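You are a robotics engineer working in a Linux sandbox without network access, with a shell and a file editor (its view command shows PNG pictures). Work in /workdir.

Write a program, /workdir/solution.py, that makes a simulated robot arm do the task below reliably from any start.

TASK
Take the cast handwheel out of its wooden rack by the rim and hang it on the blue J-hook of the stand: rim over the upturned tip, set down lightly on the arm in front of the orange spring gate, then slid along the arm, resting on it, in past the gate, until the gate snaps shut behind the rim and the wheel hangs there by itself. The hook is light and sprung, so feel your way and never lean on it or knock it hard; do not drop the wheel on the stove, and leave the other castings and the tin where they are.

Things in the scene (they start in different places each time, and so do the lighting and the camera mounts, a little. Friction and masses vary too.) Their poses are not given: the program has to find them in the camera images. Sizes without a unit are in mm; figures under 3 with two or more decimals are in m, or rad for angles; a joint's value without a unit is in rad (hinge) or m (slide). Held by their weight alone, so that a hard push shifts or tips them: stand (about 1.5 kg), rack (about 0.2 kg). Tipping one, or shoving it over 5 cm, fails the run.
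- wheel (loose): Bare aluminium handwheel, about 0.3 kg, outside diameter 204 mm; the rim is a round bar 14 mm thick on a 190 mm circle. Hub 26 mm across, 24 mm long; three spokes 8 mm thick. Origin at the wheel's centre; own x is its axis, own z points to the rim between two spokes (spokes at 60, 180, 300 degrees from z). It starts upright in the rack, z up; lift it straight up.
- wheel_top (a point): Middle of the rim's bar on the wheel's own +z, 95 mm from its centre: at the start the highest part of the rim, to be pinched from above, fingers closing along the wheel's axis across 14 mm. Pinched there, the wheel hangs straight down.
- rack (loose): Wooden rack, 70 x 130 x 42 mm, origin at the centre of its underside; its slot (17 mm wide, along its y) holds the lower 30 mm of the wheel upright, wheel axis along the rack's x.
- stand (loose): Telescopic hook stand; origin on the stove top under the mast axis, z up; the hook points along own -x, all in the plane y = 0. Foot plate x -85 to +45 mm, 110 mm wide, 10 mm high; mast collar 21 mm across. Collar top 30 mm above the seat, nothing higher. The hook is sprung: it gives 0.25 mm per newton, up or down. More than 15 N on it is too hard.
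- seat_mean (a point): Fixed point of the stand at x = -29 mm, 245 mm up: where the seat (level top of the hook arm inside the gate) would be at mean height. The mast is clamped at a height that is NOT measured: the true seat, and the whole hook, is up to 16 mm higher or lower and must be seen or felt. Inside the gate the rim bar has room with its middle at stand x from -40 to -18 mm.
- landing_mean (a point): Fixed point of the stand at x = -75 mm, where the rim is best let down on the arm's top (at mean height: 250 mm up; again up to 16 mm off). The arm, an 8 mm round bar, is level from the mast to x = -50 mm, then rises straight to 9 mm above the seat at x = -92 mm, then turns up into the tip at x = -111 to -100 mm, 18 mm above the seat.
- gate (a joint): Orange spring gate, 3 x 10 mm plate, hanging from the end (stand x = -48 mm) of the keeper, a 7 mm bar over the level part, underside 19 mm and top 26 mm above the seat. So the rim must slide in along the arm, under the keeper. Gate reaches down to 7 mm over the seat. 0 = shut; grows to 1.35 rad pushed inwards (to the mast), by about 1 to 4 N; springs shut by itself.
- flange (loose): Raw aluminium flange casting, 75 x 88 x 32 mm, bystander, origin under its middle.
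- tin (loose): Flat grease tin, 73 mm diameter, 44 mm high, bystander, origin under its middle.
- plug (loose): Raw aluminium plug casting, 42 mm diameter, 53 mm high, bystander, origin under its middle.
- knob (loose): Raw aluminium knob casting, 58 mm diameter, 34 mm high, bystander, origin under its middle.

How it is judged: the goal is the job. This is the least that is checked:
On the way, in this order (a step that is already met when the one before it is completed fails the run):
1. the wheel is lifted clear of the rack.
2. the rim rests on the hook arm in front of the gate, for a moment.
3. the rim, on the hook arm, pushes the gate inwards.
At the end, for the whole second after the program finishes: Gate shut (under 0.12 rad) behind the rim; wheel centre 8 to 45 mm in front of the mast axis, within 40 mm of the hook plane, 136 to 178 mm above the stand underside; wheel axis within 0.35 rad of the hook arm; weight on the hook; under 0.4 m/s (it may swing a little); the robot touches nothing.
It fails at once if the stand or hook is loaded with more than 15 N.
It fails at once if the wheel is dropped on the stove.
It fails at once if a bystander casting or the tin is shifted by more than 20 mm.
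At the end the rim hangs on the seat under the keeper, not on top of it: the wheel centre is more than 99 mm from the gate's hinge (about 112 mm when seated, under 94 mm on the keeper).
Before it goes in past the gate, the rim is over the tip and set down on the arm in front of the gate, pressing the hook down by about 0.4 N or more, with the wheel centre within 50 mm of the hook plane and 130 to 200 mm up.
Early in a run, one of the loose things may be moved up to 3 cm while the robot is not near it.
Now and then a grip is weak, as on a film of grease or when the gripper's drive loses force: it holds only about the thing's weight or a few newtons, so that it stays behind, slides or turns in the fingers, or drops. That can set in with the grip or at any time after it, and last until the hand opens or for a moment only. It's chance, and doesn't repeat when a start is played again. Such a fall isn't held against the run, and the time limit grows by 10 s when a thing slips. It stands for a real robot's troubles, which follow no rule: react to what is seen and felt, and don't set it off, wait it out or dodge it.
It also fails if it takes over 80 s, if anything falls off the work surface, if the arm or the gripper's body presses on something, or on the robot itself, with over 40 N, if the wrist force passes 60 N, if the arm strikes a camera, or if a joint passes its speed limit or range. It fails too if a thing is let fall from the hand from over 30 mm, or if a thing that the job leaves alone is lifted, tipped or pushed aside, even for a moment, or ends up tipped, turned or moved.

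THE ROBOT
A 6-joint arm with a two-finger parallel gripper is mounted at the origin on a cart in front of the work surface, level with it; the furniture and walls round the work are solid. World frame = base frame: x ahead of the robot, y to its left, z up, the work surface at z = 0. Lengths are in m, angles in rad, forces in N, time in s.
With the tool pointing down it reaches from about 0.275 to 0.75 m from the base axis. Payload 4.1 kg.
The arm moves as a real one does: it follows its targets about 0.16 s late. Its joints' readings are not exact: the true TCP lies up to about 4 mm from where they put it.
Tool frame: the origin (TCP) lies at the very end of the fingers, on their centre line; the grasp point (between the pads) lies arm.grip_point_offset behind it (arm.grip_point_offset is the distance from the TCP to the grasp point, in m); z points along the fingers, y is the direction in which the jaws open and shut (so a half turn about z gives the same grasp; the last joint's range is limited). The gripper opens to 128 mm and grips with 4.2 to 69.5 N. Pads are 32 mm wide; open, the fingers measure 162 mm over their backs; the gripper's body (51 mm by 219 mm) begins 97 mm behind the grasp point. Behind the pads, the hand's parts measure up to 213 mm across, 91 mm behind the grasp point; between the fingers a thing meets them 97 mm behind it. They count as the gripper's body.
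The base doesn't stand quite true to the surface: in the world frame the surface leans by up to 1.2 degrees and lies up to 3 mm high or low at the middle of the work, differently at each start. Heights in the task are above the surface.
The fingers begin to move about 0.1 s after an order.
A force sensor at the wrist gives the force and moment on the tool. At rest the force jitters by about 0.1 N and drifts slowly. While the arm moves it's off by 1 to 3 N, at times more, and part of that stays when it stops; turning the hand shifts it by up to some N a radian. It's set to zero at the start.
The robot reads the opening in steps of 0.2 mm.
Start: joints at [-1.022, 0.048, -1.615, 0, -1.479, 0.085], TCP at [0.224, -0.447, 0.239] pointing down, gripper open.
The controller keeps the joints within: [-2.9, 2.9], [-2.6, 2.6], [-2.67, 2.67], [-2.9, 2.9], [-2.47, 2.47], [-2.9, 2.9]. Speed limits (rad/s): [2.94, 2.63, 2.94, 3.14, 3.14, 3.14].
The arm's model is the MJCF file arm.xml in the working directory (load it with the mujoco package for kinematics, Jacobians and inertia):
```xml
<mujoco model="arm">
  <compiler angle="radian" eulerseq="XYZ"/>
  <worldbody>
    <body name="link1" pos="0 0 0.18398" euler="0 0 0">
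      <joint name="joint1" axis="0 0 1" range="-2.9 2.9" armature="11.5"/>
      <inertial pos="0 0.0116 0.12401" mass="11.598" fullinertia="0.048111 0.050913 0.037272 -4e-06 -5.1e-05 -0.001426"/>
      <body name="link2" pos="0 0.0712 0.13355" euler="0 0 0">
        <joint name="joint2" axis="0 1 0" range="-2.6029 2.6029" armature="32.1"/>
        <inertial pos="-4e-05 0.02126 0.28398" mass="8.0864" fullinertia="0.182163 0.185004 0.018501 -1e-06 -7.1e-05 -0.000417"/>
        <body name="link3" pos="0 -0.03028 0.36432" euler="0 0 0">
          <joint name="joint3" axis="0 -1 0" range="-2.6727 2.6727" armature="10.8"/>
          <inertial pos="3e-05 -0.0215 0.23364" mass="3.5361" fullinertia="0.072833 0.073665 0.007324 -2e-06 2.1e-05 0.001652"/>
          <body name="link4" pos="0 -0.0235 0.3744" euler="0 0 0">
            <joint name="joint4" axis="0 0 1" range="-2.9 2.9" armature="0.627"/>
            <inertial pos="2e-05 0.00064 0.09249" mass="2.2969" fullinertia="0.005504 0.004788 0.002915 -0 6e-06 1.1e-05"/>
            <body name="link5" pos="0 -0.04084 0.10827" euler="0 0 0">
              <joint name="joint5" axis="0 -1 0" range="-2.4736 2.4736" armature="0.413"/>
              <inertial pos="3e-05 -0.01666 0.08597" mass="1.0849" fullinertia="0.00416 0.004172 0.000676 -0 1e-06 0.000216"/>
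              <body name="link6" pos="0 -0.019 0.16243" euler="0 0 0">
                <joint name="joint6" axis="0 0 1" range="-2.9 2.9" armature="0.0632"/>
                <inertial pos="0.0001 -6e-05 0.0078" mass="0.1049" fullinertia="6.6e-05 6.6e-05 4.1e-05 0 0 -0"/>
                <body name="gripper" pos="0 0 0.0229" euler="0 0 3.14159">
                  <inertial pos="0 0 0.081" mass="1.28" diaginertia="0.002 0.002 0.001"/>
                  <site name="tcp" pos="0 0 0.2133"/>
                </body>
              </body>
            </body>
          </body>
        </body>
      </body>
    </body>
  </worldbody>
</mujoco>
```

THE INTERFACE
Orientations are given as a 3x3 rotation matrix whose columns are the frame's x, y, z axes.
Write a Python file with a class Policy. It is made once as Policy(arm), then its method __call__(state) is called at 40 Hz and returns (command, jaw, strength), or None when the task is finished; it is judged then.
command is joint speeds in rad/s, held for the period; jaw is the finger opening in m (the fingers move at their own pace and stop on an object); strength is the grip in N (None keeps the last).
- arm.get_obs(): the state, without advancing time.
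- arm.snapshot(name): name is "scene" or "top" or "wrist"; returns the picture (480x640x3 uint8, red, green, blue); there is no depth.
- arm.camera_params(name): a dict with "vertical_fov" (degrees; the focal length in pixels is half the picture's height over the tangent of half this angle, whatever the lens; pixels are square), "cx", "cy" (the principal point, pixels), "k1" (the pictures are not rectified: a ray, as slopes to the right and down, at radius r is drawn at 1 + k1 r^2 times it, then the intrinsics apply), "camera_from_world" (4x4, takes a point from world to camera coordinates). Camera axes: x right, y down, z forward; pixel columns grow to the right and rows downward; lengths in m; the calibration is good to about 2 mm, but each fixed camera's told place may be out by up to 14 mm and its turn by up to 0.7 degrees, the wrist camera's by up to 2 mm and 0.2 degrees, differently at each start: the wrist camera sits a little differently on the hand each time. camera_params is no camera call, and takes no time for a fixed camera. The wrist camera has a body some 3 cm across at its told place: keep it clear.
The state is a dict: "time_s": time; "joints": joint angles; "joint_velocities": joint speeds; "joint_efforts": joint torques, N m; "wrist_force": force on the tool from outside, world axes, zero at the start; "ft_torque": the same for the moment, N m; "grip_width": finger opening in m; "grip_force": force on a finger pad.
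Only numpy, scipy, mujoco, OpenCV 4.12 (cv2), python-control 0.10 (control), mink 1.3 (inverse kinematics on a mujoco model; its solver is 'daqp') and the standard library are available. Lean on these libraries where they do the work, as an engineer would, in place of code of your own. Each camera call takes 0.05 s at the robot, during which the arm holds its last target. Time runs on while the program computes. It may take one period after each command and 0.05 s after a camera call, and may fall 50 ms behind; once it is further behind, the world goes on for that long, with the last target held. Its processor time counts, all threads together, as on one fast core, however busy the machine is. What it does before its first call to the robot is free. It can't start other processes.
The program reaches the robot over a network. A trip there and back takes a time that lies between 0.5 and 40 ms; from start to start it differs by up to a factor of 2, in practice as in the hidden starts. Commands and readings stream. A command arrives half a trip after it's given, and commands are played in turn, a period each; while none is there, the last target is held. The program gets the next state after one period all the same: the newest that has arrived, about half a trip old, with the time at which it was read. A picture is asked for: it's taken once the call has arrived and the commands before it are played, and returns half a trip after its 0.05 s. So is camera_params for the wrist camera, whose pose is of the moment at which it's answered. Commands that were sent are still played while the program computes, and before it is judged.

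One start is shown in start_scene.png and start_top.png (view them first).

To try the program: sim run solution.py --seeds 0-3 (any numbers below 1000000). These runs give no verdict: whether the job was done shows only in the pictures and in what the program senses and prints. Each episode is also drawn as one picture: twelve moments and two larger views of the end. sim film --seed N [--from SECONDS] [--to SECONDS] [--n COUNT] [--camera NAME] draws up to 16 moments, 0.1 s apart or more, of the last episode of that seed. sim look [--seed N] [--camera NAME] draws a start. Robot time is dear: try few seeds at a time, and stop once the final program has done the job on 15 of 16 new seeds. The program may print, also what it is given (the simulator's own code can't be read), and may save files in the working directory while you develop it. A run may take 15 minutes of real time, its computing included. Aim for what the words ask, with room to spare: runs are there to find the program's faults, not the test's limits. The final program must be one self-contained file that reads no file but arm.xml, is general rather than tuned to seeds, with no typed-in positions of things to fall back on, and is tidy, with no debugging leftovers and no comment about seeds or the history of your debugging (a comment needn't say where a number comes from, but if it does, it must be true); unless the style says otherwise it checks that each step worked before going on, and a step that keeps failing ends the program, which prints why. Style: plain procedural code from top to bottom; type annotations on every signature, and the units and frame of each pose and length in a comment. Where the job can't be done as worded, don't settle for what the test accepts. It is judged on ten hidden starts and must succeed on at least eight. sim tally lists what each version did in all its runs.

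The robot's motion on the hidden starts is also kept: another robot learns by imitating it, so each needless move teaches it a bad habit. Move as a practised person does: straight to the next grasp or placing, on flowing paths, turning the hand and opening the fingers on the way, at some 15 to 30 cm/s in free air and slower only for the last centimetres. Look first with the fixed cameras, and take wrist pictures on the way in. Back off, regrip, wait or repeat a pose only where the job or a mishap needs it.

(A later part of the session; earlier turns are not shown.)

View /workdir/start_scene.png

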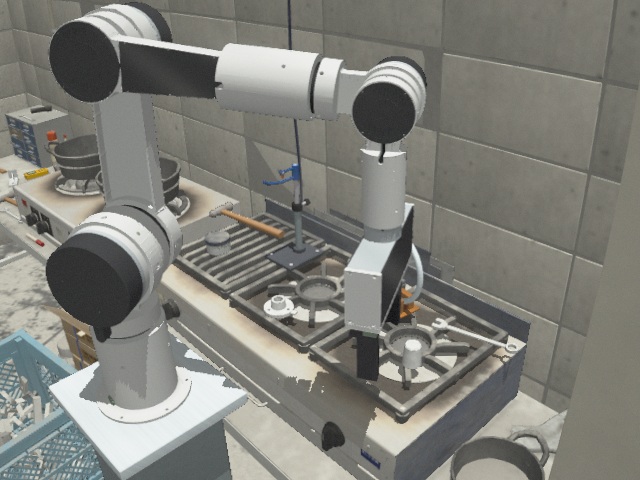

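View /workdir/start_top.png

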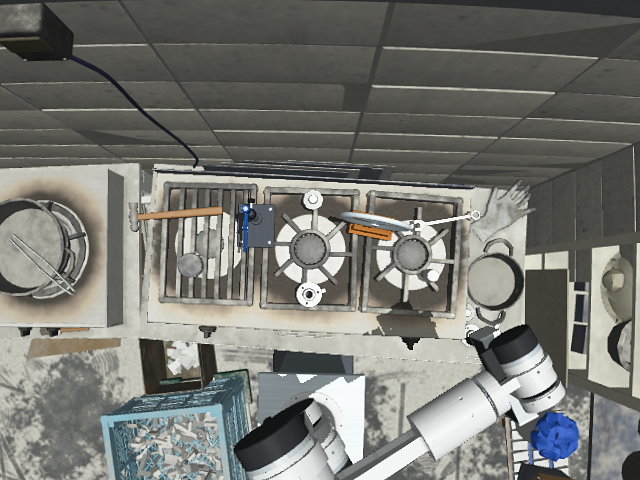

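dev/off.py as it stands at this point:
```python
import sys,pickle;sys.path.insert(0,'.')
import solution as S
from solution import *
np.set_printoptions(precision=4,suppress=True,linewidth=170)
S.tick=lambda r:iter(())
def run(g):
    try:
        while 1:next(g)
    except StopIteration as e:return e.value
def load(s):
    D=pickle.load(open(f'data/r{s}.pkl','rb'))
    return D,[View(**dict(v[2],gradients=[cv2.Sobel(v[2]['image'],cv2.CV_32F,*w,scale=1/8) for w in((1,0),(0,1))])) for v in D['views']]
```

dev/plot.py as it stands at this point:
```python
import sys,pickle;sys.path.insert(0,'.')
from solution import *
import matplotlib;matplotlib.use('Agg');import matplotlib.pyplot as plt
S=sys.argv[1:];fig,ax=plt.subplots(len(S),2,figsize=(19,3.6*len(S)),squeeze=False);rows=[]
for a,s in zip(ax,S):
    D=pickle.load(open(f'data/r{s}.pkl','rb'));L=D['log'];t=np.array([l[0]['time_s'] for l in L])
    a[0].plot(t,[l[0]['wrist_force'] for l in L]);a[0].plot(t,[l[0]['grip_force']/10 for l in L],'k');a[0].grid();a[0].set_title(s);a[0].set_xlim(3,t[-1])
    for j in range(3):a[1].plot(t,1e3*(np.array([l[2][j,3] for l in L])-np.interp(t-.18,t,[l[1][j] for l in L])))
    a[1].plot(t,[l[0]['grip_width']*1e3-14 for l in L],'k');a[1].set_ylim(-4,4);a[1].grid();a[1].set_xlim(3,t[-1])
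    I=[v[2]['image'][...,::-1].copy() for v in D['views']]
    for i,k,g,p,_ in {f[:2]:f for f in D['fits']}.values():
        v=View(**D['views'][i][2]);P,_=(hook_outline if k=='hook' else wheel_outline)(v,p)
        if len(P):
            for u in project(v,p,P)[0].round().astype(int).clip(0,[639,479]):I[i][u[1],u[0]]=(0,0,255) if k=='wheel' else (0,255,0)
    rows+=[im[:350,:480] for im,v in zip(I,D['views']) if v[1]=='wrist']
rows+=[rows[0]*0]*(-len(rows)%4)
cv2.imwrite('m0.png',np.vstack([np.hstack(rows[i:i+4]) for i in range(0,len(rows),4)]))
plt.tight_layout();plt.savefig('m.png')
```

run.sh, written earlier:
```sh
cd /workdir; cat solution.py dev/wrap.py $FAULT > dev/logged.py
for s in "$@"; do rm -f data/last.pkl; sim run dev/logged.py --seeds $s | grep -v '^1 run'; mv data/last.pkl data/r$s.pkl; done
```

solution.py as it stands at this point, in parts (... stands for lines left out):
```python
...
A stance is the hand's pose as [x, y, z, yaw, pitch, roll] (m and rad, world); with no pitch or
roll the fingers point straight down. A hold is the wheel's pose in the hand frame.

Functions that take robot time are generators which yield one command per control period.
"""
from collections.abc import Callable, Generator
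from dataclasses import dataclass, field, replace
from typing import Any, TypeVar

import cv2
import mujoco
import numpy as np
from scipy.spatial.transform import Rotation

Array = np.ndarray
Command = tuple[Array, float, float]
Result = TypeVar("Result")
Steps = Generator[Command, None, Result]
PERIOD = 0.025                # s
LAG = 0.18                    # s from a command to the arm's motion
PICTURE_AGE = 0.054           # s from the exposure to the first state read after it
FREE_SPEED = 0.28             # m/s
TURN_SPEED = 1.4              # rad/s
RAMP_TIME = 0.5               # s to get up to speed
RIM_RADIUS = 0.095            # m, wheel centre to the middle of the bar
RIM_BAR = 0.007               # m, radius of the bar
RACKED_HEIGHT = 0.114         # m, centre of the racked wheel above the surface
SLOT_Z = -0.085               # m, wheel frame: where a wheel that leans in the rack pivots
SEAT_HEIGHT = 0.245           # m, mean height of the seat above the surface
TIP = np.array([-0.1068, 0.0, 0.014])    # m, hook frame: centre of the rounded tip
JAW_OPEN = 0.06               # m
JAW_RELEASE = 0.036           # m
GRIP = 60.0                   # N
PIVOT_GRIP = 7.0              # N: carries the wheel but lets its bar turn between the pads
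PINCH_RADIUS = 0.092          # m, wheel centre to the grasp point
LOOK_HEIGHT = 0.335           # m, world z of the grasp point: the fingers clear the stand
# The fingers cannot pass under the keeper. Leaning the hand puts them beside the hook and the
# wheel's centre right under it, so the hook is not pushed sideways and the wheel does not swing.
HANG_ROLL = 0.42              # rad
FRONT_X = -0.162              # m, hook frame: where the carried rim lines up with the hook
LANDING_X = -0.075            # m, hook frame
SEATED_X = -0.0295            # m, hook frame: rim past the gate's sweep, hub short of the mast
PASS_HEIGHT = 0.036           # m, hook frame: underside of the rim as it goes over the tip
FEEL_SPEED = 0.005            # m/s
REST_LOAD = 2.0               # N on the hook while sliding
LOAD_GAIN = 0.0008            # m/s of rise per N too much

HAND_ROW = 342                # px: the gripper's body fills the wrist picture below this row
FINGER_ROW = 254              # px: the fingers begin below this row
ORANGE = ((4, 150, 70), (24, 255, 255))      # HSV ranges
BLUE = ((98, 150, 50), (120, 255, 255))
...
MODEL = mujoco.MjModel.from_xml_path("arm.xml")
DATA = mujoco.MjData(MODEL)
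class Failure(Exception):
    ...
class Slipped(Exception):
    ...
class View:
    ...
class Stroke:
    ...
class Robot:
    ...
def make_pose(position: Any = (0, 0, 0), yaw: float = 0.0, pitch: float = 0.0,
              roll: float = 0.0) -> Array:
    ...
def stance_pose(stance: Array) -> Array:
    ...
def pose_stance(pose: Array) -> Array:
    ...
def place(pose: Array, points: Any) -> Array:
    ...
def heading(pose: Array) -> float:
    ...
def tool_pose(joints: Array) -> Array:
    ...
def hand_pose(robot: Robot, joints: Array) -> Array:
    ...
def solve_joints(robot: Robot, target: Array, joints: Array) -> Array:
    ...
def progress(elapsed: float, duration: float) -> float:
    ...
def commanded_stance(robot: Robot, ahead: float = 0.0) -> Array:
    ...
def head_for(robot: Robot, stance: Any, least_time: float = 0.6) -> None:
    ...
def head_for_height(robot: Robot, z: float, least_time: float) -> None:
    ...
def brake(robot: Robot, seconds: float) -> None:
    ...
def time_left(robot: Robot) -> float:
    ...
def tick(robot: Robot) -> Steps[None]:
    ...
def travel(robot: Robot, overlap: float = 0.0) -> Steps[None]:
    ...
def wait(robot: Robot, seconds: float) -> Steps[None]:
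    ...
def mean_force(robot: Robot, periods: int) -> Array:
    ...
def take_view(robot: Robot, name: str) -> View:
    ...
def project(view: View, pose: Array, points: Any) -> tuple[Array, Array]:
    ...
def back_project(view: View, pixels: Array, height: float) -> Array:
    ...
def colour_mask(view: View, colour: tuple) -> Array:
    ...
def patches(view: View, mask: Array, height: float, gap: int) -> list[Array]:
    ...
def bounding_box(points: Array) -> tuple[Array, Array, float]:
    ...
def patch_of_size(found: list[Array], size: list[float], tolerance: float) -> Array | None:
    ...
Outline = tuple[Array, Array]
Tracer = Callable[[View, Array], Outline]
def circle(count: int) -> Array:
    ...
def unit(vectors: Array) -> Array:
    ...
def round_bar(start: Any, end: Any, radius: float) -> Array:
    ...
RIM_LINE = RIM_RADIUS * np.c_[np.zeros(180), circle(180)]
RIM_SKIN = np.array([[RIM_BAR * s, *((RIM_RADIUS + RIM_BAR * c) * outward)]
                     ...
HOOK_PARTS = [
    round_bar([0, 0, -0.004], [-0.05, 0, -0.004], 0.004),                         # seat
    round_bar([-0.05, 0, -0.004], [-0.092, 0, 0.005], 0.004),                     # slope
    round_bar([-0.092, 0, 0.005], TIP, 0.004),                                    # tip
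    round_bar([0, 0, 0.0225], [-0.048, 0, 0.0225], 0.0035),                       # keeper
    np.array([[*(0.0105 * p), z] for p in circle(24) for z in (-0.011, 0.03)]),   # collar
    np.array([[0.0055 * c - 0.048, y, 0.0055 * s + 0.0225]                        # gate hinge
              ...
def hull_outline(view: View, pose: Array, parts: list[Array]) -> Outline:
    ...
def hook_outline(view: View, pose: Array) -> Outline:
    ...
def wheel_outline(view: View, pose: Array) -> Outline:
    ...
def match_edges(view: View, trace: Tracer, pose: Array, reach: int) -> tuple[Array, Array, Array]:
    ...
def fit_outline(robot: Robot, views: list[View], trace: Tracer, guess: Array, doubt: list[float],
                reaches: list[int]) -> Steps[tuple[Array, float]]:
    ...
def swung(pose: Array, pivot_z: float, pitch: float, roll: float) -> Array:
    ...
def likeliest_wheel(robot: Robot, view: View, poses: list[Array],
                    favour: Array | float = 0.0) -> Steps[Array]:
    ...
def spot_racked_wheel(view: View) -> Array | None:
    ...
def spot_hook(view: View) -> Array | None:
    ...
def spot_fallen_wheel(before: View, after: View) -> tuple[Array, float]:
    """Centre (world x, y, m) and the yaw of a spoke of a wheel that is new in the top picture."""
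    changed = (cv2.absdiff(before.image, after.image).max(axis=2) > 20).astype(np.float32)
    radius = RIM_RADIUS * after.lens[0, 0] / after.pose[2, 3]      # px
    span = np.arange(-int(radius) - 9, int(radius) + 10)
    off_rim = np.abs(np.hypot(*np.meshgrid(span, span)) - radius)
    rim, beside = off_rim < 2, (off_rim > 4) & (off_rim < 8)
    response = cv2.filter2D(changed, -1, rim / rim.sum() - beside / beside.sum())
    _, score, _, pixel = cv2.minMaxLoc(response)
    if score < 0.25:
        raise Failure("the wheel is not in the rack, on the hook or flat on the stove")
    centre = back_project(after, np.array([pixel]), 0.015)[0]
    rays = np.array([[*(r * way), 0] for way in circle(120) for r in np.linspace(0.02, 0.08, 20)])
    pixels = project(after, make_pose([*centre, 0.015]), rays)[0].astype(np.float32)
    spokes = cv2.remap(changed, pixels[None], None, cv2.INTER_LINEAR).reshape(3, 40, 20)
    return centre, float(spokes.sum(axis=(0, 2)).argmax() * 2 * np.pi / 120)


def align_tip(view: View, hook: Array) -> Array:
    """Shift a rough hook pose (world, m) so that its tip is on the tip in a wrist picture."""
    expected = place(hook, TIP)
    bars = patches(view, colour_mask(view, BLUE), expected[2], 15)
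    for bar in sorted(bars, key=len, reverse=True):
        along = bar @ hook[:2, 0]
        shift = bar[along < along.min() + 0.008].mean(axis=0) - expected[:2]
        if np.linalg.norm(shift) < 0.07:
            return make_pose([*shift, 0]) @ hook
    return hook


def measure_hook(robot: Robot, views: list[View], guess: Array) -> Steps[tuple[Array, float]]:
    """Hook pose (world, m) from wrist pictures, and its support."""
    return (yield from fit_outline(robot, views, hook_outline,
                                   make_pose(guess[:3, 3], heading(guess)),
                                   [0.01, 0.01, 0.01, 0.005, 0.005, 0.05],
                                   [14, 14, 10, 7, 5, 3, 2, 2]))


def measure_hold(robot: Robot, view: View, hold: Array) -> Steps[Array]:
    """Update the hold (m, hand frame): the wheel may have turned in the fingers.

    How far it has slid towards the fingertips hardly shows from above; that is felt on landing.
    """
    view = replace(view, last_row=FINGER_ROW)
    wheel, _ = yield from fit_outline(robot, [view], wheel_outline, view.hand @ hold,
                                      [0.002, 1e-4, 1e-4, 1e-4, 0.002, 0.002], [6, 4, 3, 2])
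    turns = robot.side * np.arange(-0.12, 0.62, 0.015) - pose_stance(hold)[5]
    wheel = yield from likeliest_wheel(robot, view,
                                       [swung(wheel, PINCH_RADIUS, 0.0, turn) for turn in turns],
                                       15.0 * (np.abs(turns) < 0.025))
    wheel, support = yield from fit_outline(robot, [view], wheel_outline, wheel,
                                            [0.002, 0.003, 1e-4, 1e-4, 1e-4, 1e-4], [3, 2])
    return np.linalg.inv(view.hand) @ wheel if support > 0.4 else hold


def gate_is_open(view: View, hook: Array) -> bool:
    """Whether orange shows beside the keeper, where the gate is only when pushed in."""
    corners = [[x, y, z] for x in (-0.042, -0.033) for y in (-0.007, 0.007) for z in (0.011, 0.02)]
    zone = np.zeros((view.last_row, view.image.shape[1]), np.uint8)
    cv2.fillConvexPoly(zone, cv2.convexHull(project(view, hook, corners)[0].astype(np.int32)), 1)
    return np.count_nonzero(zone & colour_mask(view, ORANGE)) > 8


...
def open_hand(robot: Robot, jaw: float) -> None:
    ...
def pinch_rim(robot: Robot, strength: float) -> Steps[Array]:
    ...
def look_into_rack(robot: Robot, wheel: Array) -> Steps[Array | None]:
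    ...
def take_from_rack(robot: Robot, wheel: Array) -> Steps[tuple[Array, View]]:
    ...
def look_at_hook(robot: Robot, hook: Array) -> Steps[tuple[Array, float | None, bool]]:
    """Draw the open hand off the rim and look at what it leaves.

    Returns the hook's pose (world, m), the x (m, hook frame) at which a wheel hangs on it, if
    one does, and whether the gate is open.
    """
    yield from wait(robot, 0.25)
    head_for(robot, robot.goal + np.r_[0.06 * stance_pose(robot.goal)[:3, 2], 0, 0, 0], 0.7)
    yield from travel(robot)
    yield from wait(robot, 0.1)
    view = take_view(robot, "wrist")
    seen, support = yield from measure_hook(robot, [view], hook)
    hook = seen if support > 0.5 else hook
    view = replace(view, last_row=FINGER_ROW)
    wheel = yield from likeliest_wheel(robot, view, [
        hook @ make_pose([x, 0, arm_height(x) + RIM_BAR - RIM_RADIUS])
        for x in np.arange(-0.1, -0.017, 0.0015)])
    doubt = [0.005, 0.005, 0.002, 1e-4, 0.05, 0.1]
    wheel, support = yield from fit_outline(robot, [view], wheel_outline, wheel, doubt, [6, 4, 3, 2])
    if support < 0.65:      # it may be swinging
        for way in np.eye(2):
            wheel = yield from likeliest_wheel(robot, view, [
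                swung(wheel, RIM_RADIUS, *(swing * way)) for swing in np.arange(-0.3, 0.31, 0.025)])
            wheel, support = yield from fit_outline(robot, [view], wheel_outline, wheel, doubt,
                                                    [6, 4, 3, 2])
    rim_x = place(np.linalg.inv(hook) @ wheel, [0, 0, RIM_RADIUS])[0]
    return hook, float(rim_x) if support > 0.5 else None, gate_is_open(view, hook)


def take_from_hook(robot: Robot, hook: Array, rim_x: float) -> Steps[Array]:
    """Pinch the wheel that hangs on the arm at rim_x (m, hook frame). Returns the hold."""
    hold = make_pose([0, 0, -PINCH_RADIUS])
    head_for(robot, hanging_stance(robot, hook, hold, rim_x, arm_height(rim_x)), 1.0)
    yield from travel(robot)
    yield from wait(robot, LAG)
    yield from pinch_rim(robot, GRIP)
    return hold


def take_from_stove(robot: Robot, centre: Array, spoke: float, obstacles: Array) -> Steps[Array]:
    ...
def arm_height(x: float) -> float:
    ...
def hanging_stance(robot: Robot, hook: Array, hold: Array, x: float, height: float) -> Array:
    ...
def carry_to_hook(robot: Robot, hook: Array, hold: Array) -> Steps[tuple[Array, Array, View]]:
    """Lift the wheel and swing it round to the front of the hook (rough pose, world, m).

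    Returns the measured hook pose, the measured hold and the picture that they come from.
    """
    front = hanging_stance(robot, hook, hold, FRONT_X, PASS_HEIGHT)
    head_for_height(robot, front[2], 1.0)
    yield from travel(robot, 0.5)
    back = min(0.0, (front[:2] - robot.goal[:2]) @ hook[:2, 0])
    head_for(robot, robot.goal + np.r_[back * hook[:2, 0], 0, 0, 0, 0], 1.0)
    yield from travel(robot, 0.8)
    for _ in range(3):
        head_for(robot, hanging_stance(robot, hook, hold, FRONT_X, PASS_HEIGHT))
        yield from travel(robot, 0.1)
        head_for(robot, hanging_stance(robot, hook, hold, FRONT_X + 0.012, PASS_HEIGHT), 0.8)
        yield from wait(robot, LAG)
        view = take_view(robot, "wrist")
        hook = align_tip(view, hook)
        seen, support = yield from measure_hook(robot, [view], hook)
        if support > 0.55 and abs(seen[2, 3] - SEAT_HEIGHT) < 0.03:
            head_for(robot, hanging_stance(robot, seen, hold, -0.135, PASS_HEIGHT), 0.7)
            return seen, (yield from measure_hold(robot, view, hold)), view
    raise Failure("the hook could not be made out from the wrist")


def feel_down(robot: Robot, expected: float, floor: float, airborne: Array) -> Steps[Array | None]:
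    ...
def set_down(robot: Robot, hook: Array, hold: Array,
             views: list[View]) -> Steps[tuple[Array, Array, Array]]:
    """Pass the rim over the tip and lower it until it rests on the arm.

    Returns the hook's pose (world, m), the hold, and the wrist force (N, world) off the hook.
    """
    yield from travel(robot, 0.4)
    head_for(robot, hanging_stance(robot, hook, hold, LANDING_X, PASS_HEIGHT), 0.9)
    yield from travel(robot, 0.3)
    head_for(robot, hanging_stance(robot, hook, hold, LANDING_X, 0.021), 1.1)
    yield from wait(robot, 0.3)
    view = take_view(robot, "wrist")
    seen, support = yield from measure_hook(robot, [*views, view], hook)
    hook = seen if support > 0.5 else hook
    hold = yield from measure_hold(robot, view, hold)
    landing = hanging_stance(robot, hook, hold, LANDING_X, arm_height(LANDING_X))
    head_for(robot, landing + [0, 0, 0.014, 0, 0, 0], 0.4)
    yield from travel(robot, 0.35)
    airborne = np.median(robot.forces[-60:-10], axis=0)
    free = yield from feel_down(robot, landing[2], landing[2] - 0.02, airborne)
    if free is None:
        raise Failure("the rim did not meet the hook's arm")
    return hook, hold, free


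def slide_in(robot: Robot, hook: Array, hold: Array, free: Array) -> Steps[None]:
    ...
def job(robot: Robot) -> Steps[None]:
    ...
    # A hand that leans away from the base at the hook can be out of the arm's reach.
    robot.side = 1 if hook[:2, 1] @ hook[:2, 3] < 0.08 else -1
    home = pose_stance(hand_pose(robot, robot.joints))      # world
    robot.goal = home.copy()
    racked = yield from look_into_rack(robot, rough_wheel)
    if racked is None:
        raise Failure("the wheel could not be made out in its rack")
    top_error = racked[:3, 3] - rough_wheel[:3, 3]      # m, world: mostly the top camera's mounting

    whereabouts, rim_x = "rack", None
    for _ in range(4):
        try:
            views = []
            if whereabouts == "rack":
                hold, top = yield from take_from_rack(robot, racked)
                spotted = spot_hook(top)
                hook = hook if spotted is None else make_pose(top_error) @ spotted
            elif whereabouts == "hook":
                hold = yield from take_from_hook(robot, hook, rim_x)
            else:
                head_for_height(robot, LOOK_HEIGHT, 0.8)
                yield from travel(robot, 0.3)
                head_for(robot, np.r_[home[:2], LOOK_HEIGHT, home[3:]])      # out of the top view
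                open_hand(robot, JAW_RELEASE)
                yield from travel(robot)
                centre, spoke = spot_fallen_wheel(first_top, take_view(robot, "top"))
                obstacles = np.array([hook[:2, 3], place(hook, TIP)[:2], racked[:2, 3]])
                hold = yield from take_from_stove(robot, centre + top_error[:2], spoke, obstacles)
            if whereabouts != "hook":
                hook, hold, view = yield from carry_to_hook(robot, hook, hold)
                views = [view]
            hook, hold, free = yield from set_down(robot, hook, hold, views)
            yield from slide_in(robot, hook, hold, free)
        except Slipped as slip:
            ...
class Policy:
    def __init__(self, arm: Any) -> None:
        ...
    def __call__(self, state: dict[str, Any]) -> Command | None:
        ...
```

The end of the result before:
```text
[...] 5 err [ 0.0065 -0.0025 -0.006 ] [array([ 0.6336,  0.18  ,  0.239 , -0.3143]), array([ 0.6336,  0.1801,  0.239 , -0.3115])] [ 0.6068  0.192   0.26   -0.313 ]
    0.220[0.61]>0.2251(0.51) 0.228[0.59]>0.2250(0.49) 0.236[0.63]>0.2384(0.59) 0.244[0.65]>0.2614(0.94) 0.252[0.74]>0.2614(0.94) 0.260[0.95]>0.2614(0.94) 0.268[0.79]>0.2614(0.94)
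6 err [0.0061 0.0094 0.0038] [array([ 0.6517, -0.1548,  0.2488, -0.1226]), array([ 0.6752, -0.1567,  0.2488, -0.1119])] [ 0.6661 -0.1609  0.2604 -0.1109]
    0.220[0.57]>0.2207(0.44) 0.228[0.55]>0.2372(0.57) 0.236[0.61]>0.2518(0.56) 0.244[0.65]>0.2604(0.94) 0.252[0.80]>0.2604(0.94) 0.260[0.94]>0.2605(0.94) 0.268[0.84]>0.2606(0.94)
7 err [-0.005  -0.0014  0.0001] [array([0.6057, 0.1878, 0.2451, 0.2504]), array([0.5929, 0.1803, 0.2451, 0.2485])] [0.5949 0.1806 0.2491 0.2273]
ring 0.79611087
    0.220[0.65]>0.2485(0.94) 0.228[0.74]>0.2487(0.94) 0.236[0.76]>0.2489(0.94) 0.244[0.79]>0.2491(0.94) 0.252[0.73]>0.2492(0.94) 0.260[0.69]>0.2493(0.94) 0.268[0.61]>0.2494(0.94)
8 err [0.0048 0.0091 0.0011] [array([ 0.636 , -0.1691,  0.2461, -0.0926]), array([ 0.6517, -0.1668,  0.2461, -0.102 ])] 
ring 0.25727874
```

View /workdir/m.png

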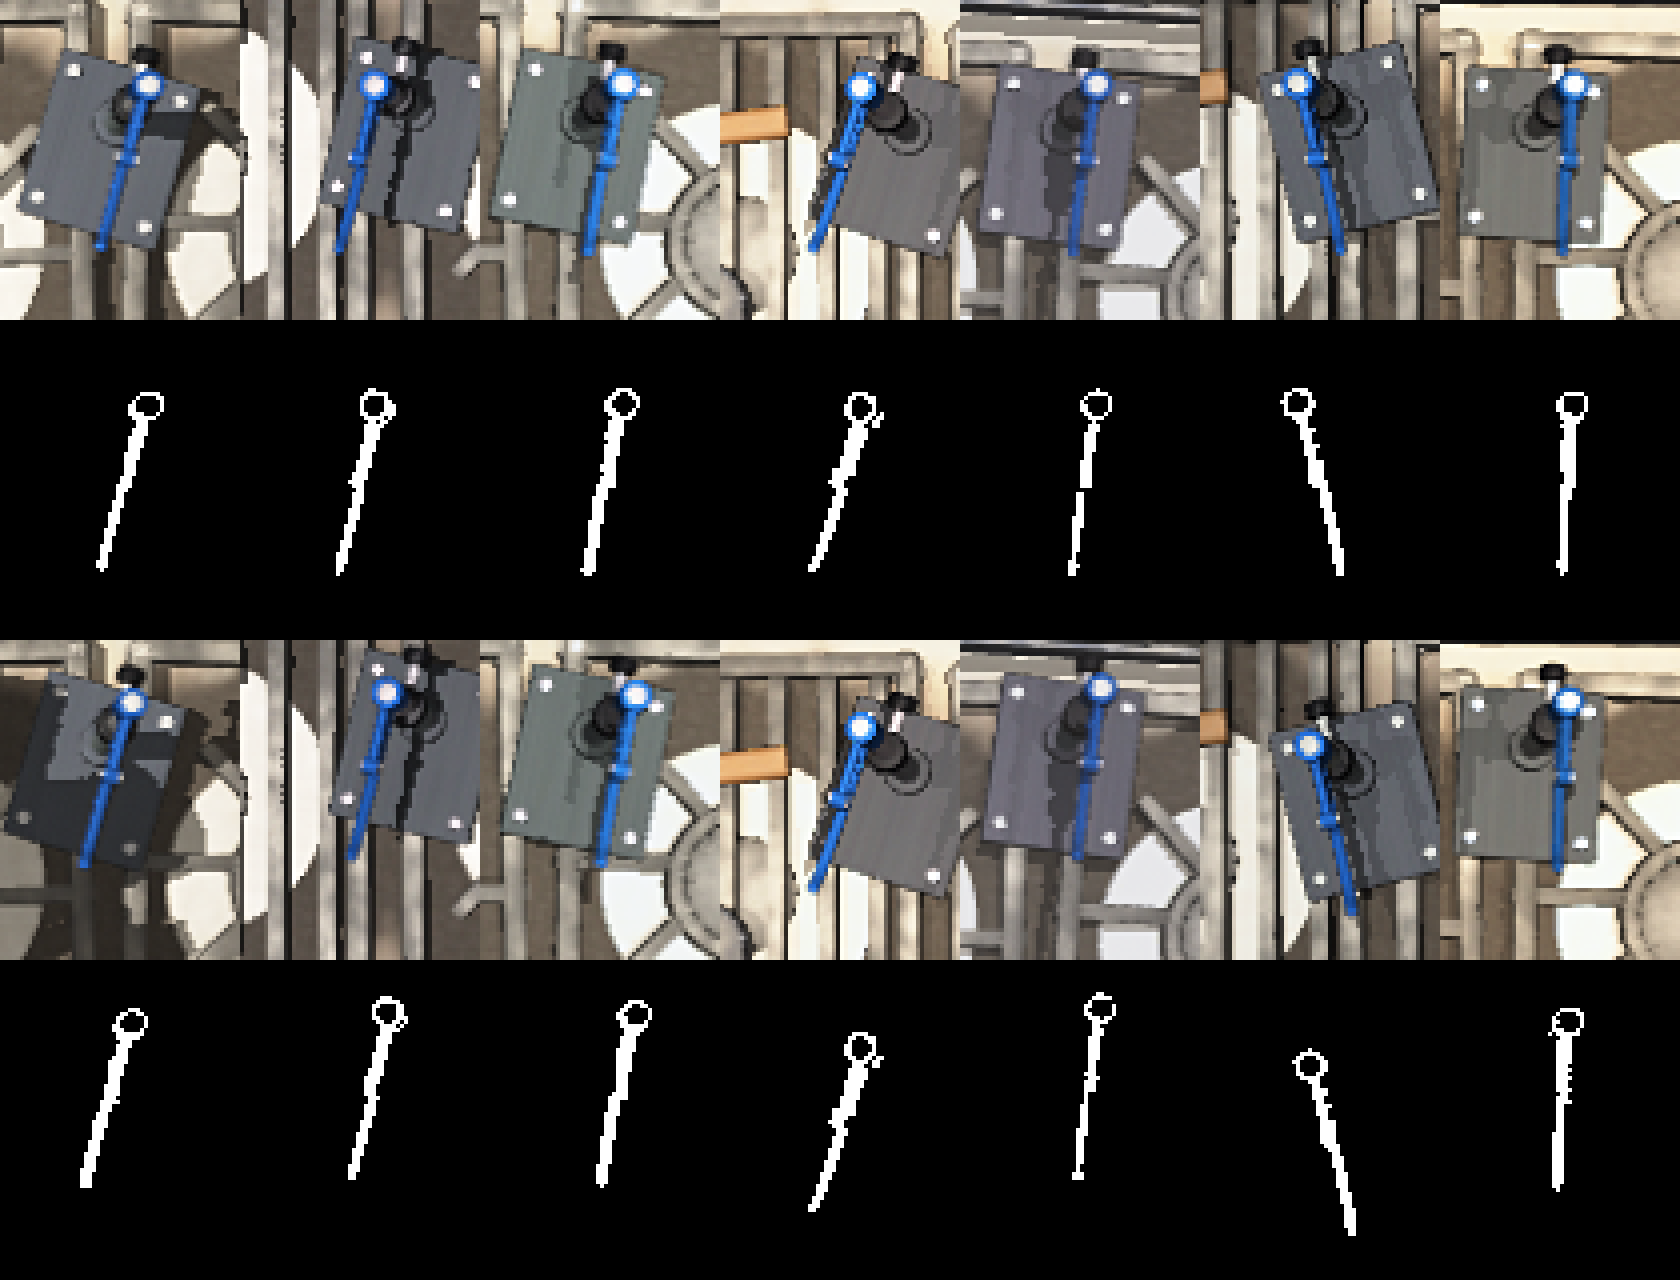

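```bash
cd /workdir; cat dev/ed.py - > dev/edit6.py <<'E'
def between(a,b,new): i=s.index(a);rep(s[i:s.index(b,i)],new)
rep('FRONT_X = -0.162','FRONT_X = -0.168')
rep('PASS_HEIGHT = ','FRONT_HEIGHT = 0.05           # m, hook frame: underside of the rim until the hook is measured\nPASS_HEIGHT = ')
rep('''def measure_hold(''','''def find_hook(robot: Robot, view: View, rough: Array) -> Steps[tuple[Array, float]]:
    """Hook pose (world, m) and its support, trying mast heights until one fits the picture."""
    fits = []
    for rise in (0.008, 0.022, -0.006, -0.02):      # m over the mean height
        guess = make_pose([*rough[:2, 3], SEAT_HEIGHT + rise], heading(rough))
        fits.append((yield from measure_hook(robot, [view], align_tip(view, guess))))
        if fits[-1][1] > 0.85:
            break
    return max(fits, key=itemgetter(1))


def measure_hold(''')
rep('from typing','from operator import itemgetter\nfrom typing')
rep("expected[2], 15)","expected[2], 35)")
between('    front = hanging_stance','    head_for_height(robot, front','    front = hanging_stance(robot, hook, hold, FRONT_X, FRONT_HEIGHT)\n')
between('''        head_for(robot, hanging_stance(robot, hook, hold, FRONT_X, PASS''','            return seen, (yield','''        head_for(robot, hanging_stance(robot, hook, hold, FRONT_X, FRONT_HEIGHT))
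        yield from travel(robot, 0.1)
        head_for(robot, hanging_stance(robot, hook, hold, FRONT_X + 0.012, FRONT_HEIGHT), 0.8)
        yield from wait(robot, LAG)
        view = take_view(robot, "wrist")
        hook = align_tip(view, hook)
        seen, support = yield from find_hook(robot, view, hook)
        if support > 0.78 and abs(seen[2, 3] - SEAT_HEIGHT) < 0.03:
            head_for(robot, hanging_stance(robot, seen, hold, -0.138, PASS_HEIGHT + 0.005), 0.7)
''')
rep('''    hook = seen if support > 0.5 else hook
    hold = yield''','''    if support < 0.68:      # the pictures disagree: trust the newer one
        seen, support = yield from find_hook(robot, view, hook)
    hook = seen if support > 0.65 else hook
    hold = yield''')
rep('''    hook = seen if support > 0.5 else hook
    view =''','''    hook = seen if support > 0.65 else hook
    view =''')
rep('''    top_error = racked[:3, 3] - rough_wheel[:3, 3]      # m, world: mostly the top camera's mounting''',
'''    top_error = racked[:2, 3] - rough_wheel[:2, 3]      # m, world: mostly the top camera's mounting''')
rep('make_pose(top_error)','make_pose([*top_error, 0])');rep('top_error[:2]','top_error')
between('    _, score, _, pixel = cv2.minMaxLoc','    rays = np.array','''    pixels = np.argwhere(response > 0.35)[:, ::-1]
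    centres = back_project(after, pixels, 0.015) if len(pixels) else np.empty((0, 2))
    ahead = centres[:, 0] > 0.3
    if not ahead.any():
        raise Failure("the wheel is not in the rack, on the hook or flat on the stove")
    centre = centres[np.argmax(response[response > 0.35] * ahead)]
''')
between('''    wheel = yield from likeliest_wheel(robot, view, [
        hook @ make_pose([x, 0''','def take_from_hook','''    for twists in ([0.0], np.arange(-0.42, 0.43, 0.07)):      # it may be swinging on the arm
        wheel = yield from likeliest_wheel(robot, view, [
            hook @ make_pose([x, 0, arm_height(x) + RIM_BAR - RIM_RADIUS], twist)
            for x in np.arange(-0.1, -0.017, 0.002) for twist in twists])
        for way in np.eye(2):
            wheel, support = yield from fit_outline(robot, [view], wheel_outline, wheel,
                                                    [0.005, 0.005, 0.002, 1e-4, 0.05, 0.1],
                                                    [6, 4, 3, 2])
            if support > 0.6 or way[1]:
                break
            wheel = yield from likeliest_wheel(robot, view, [
                swung(wheel, RIM_RADIUS, pitch, roll)
                for pitch in np.arange(-0.2, 0.21, 0.05) for roll in np.arange(-0.3, 0.31, 0.05)])
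        if support > 0.55:
            break
    rim_x = place(np.linalg.inv(hook) @ wheel, [0, 0, RIM_RADIUS])[0]
    return hook, float(rim_x) if support > 0.45 else None, gate_is_open(view, hook)


''')
between('    view = replace(view, last_row=FINGER_ROW)\n    for twists','def take_from_hook','''    return hook, (yield from find_hung_rim(robot, view, hook)), gate_is_open(view, hook)


''')
rep('def gate_is_open','''def find_hung_rim(robot: Robot, view: View, hook: Array) -> Steps[float | None]:
    """The x (m, hook frame) at which the wheel hangs on the hook (world, m), if it does."""
    view = replace(view, last_row=FINGER_ROW)
    doubt = [0.005, 0.005, 0.002, 1e-4, 0.05, 0.1]
    for swings in (np.zeros(1), np.linspace(-1, 1, 11)):      # at rest, or else swinging
        wheel = yield from likeliest_wheel(robot, view, [
            hook @ make_pose([x, 0, arm_height(x) + RIM_BAR - RIM_RADIUS], yaw)
            for x in np.arange(-0.1, -0.017, 0.002) for yaw in 0.4 * swings])
        wheel, _ = yield from fit_outline(robot, [view], wheel_outline, wheel, doubt, [6, 4])
        wheel = yield from likeliest_wheel(robot, view, [
            swung(wheel, RIM_RADIUS, pitch, roll) for pitch in 0.2 * swings for roll in 0.3 * swings])
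        wheel, support = yield from fit_outline(robot, [view], wheel_outline, wheel, doubt,
                                                [5, 4, 3, 2])
        if support > 0.5:
            return float(place(np.linalg.inv(hook) @ wheel, [0, 0, RIM_RADIUS])[0])
    return None


def gate_is_open''')
rep('''    hold = make_pose([0, 0, -PINCH_RADIUS])
''','''    hold = make_pose([0, 0, -PINCH_RADIUS])      # m, hand frame
    open_hand(robot, JAW_OPEN)
''')
E
python dev/edit6.py
cat > dev/j.py <<'E'
from off import *
for s in(2,3,4,5,6,7):
    D,V=load(s);h=[f for f in D['fits'] if f[1]=='hook']
    print(s,run(find_hung_rim(None,V[h[2][0]],h[2][3])),[(round(p[2,3],4),round(u,2)) for p,u in [run(find_hook(None,V[f[0]],h[0][2])) for f in h[:2]]])
E
python dev/j.py;  FAULT=dev/fC.py bash dev/run.sh 5; sed -i 's/t+1.6/t+0.75/' dev/fB.py; FAULT=dev/fB.py bash dev/run.sh 3; python dev/plot.py 5 3
```

View /workdir/m.png

View /workdir/m0.png

```text
2 -0.02925262366935988 [(np.float64(0.2468), 0.96), (np.float64(0.2487), 0.84)]
3 -0.05906066991181744 [(np.float64(0.247), 0.93), (np.float64(0.2465), 0.8)]
4 -0.02844371763175499 [(np.float64(0.2543), 0.93), (np.float64(0.2556), 0.81)]
5 -0.03008534530389749 [(np.float64(0.2613), 0.94), (np.float64(0.261), 0.84)]
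6 -0.02976158041911202 [(np.float64(0.2605), 0.94), (np.float64(0.2614), 0.84)]
7 -0.032068461865700774 [(np.float64(0.2492), 0.94), (np.float64(0.2483), 0.82)]
seed 5: ran (14.96 s)
  peaks (forces smoothed over 0.04 s; joint_speed as a share of its limit): {'wrist_N': 4.89, 'joint_speed': 0.33}
  printed:
    2.51 wheel [ 0.5643 -0.1769  0.1109] [-0.136 -0.006  0.   ] d [-0.4 -1.  -3.1] 0.65
    2.61 wheel [ 0.5637 -0.1766  0.108 ] [-0.142 -0.002  0.   ] d [-0.6  0.3 -2.8] 0.81
    6.82 hook [0.601  0.1942 0.2607] [-0.312 -0.003  0.009] d [-0.5 -1.6  7.7] 0.94
    6.87 wheel [0.4724 0.2297 0.2066] [-0.309  0.     0.416] d [-0.2  0.1 -0. ] 0.75
    7.09 wheel [0.4721 0.2289 0.2063] [-0.309  0.     0.401] d [0.1 0.4 0.2] 0.79
    HOLD [-0.      0.0001 -0.0928] -> [-0.0003 -0.0009 -0.0928  0.0004  0.0002 -0.015 ]
    8.28 hook [0.5994 0.1941 0.2625] [-0.312 -0.001  0.013] d [-1.6 -0.1  1.8] 0.88
    8.32 wheel [0.5275 0.2178 0.2062] [-0.314  0.003  0.417] d [ 0.1 -0.  -0. ] 0.82
    8.55 wheel [0.5275 0.2178 0.2062] [-0.314  0.003  0.417] d [-0. -0. -0.] 0.82
    HOLD [-0.0003 -0.0009 -0.0928] -> [-0.0002 -0.0009 -0.0928  0.0004 -0.0001 -0.015 ]
    TOUCH 8.8 [ 1.3  0.1 14.2] [ 0.07 -0.94 -3.74]
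    GATE open False
    13.41 hook [0.5983 0.1937 0.2611] [-0.316  0.001  0.006] d [-1.1 -0.4 -1.4] 0.77
    13.61 wheel [0.5731 0.2041 0.1713] [-0.34  -0.002  0.006] d [ 1.3  1.2 -1.9] 0.47
    13.66 wheel [0.5731 0.2048 0.1702] [-0.34   0.002  0.006] d [ 0.1  0.6 -1.1] 0.73
    GATE open False
    END rim x -0.02728899672591624 hook moved [-1.1 -0.4 -1.4]
    The wheel hangs on the seat, with the gate shut behind it.
seed 5 drawn, picture: /workdir/pics/film_15_5.png
seed 3: ran (31.99 s)
  peaks (forces smoothed over 0.04 s; joint_speed as a share of its limit): {'wrist_N': 13.66, 'joint_speed': 0.34}
  printed:
    2.66 wheel [ 0.5645 -0.1732  0.1145] [ 0.068 -0.029  0.   ] d [-1.5  1.8  0.5] 0.5
    2.76 wheel [ 0.5632 -0.1732  0.1138] [ 0.062 -0.015  0.   ] d [-1.3  0.  -0.7] 0.73
    At 5.3 s the rim slid out of the fingers.
    13.1 wheel [ 0.3998 -0.1734  0.0088] [ 0.432  1.533 -2.709] d [-0.2  1.9 -6.2] 0.7
    22.21 hook [0.5832 0.1359 0.2462] [-0.229 -0.003  0.004] d [ 2.3  1.6 -6.8] 0.92
    22.26 wheel [0.4196 0.178  0.2075] [-0.226 -0.     0.417] d [-1.3  0.3 -0. ] 0.47
    22.48 wheel [0.4194 0.1776 0.2073] [-0.226 -0.     0.402] d [0.  0.8 0.3] 0.51
    HOLD [ 0.      0.     -0.1026] -> [-0.0015 -0.0005 -0.1027  0.0023  0.0015 -0.015 ]
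    23.66 hook [0.5817 0.1357 0.2477] [-0.228 -0.002  0.006] d [-1.5 -0.2  1.5] 0.8
    23.71 wheel [0.5095 0.1581 0.1931] [-0.227  0.002  0.419] d [ 0.1 -0.   0. ] 0.5
    23.93 wheel [0.5099 0.1595 0.1938] [-0.227  0.002  0.434] d [0.1 0.2 0.1] 0.48
    HOLD [-0.0015 -0.0005 -0.1027] -> [-0.0013  0.0012 -0.1027  0.005   0.0038  0.    ]
    TOUCH 25.8333 [ 0.6 -0.1  2. ] [-0.21 -0.19 -3.17]
    GATE open False
    30.44 hook [0.5809 0.1354 0.2453] [-0.227 -0.001  0.005] d [-0.8 -0.3 -2.4] 0.89
    30.64 wheel [0.5552 0.1462 0.1541] [-0.225 -0.022  0.005] d [ 3.4  3.6 -3.2] 0.77
    30.69 wheel [0.5557 0.1487 0.152 ] [-0.226 -0.022  0.005] d [ 0.5  2.5 -2.1] 0.88
    GATE open False
    END rim x -0.029567743832343573 hook moved [-0.8 -0.3 -2.4]
    The wheel hangs on the seat, with the gate shut behind it.
seed 3 drawn, picture: /workdir/pics/film_16_3.png
```

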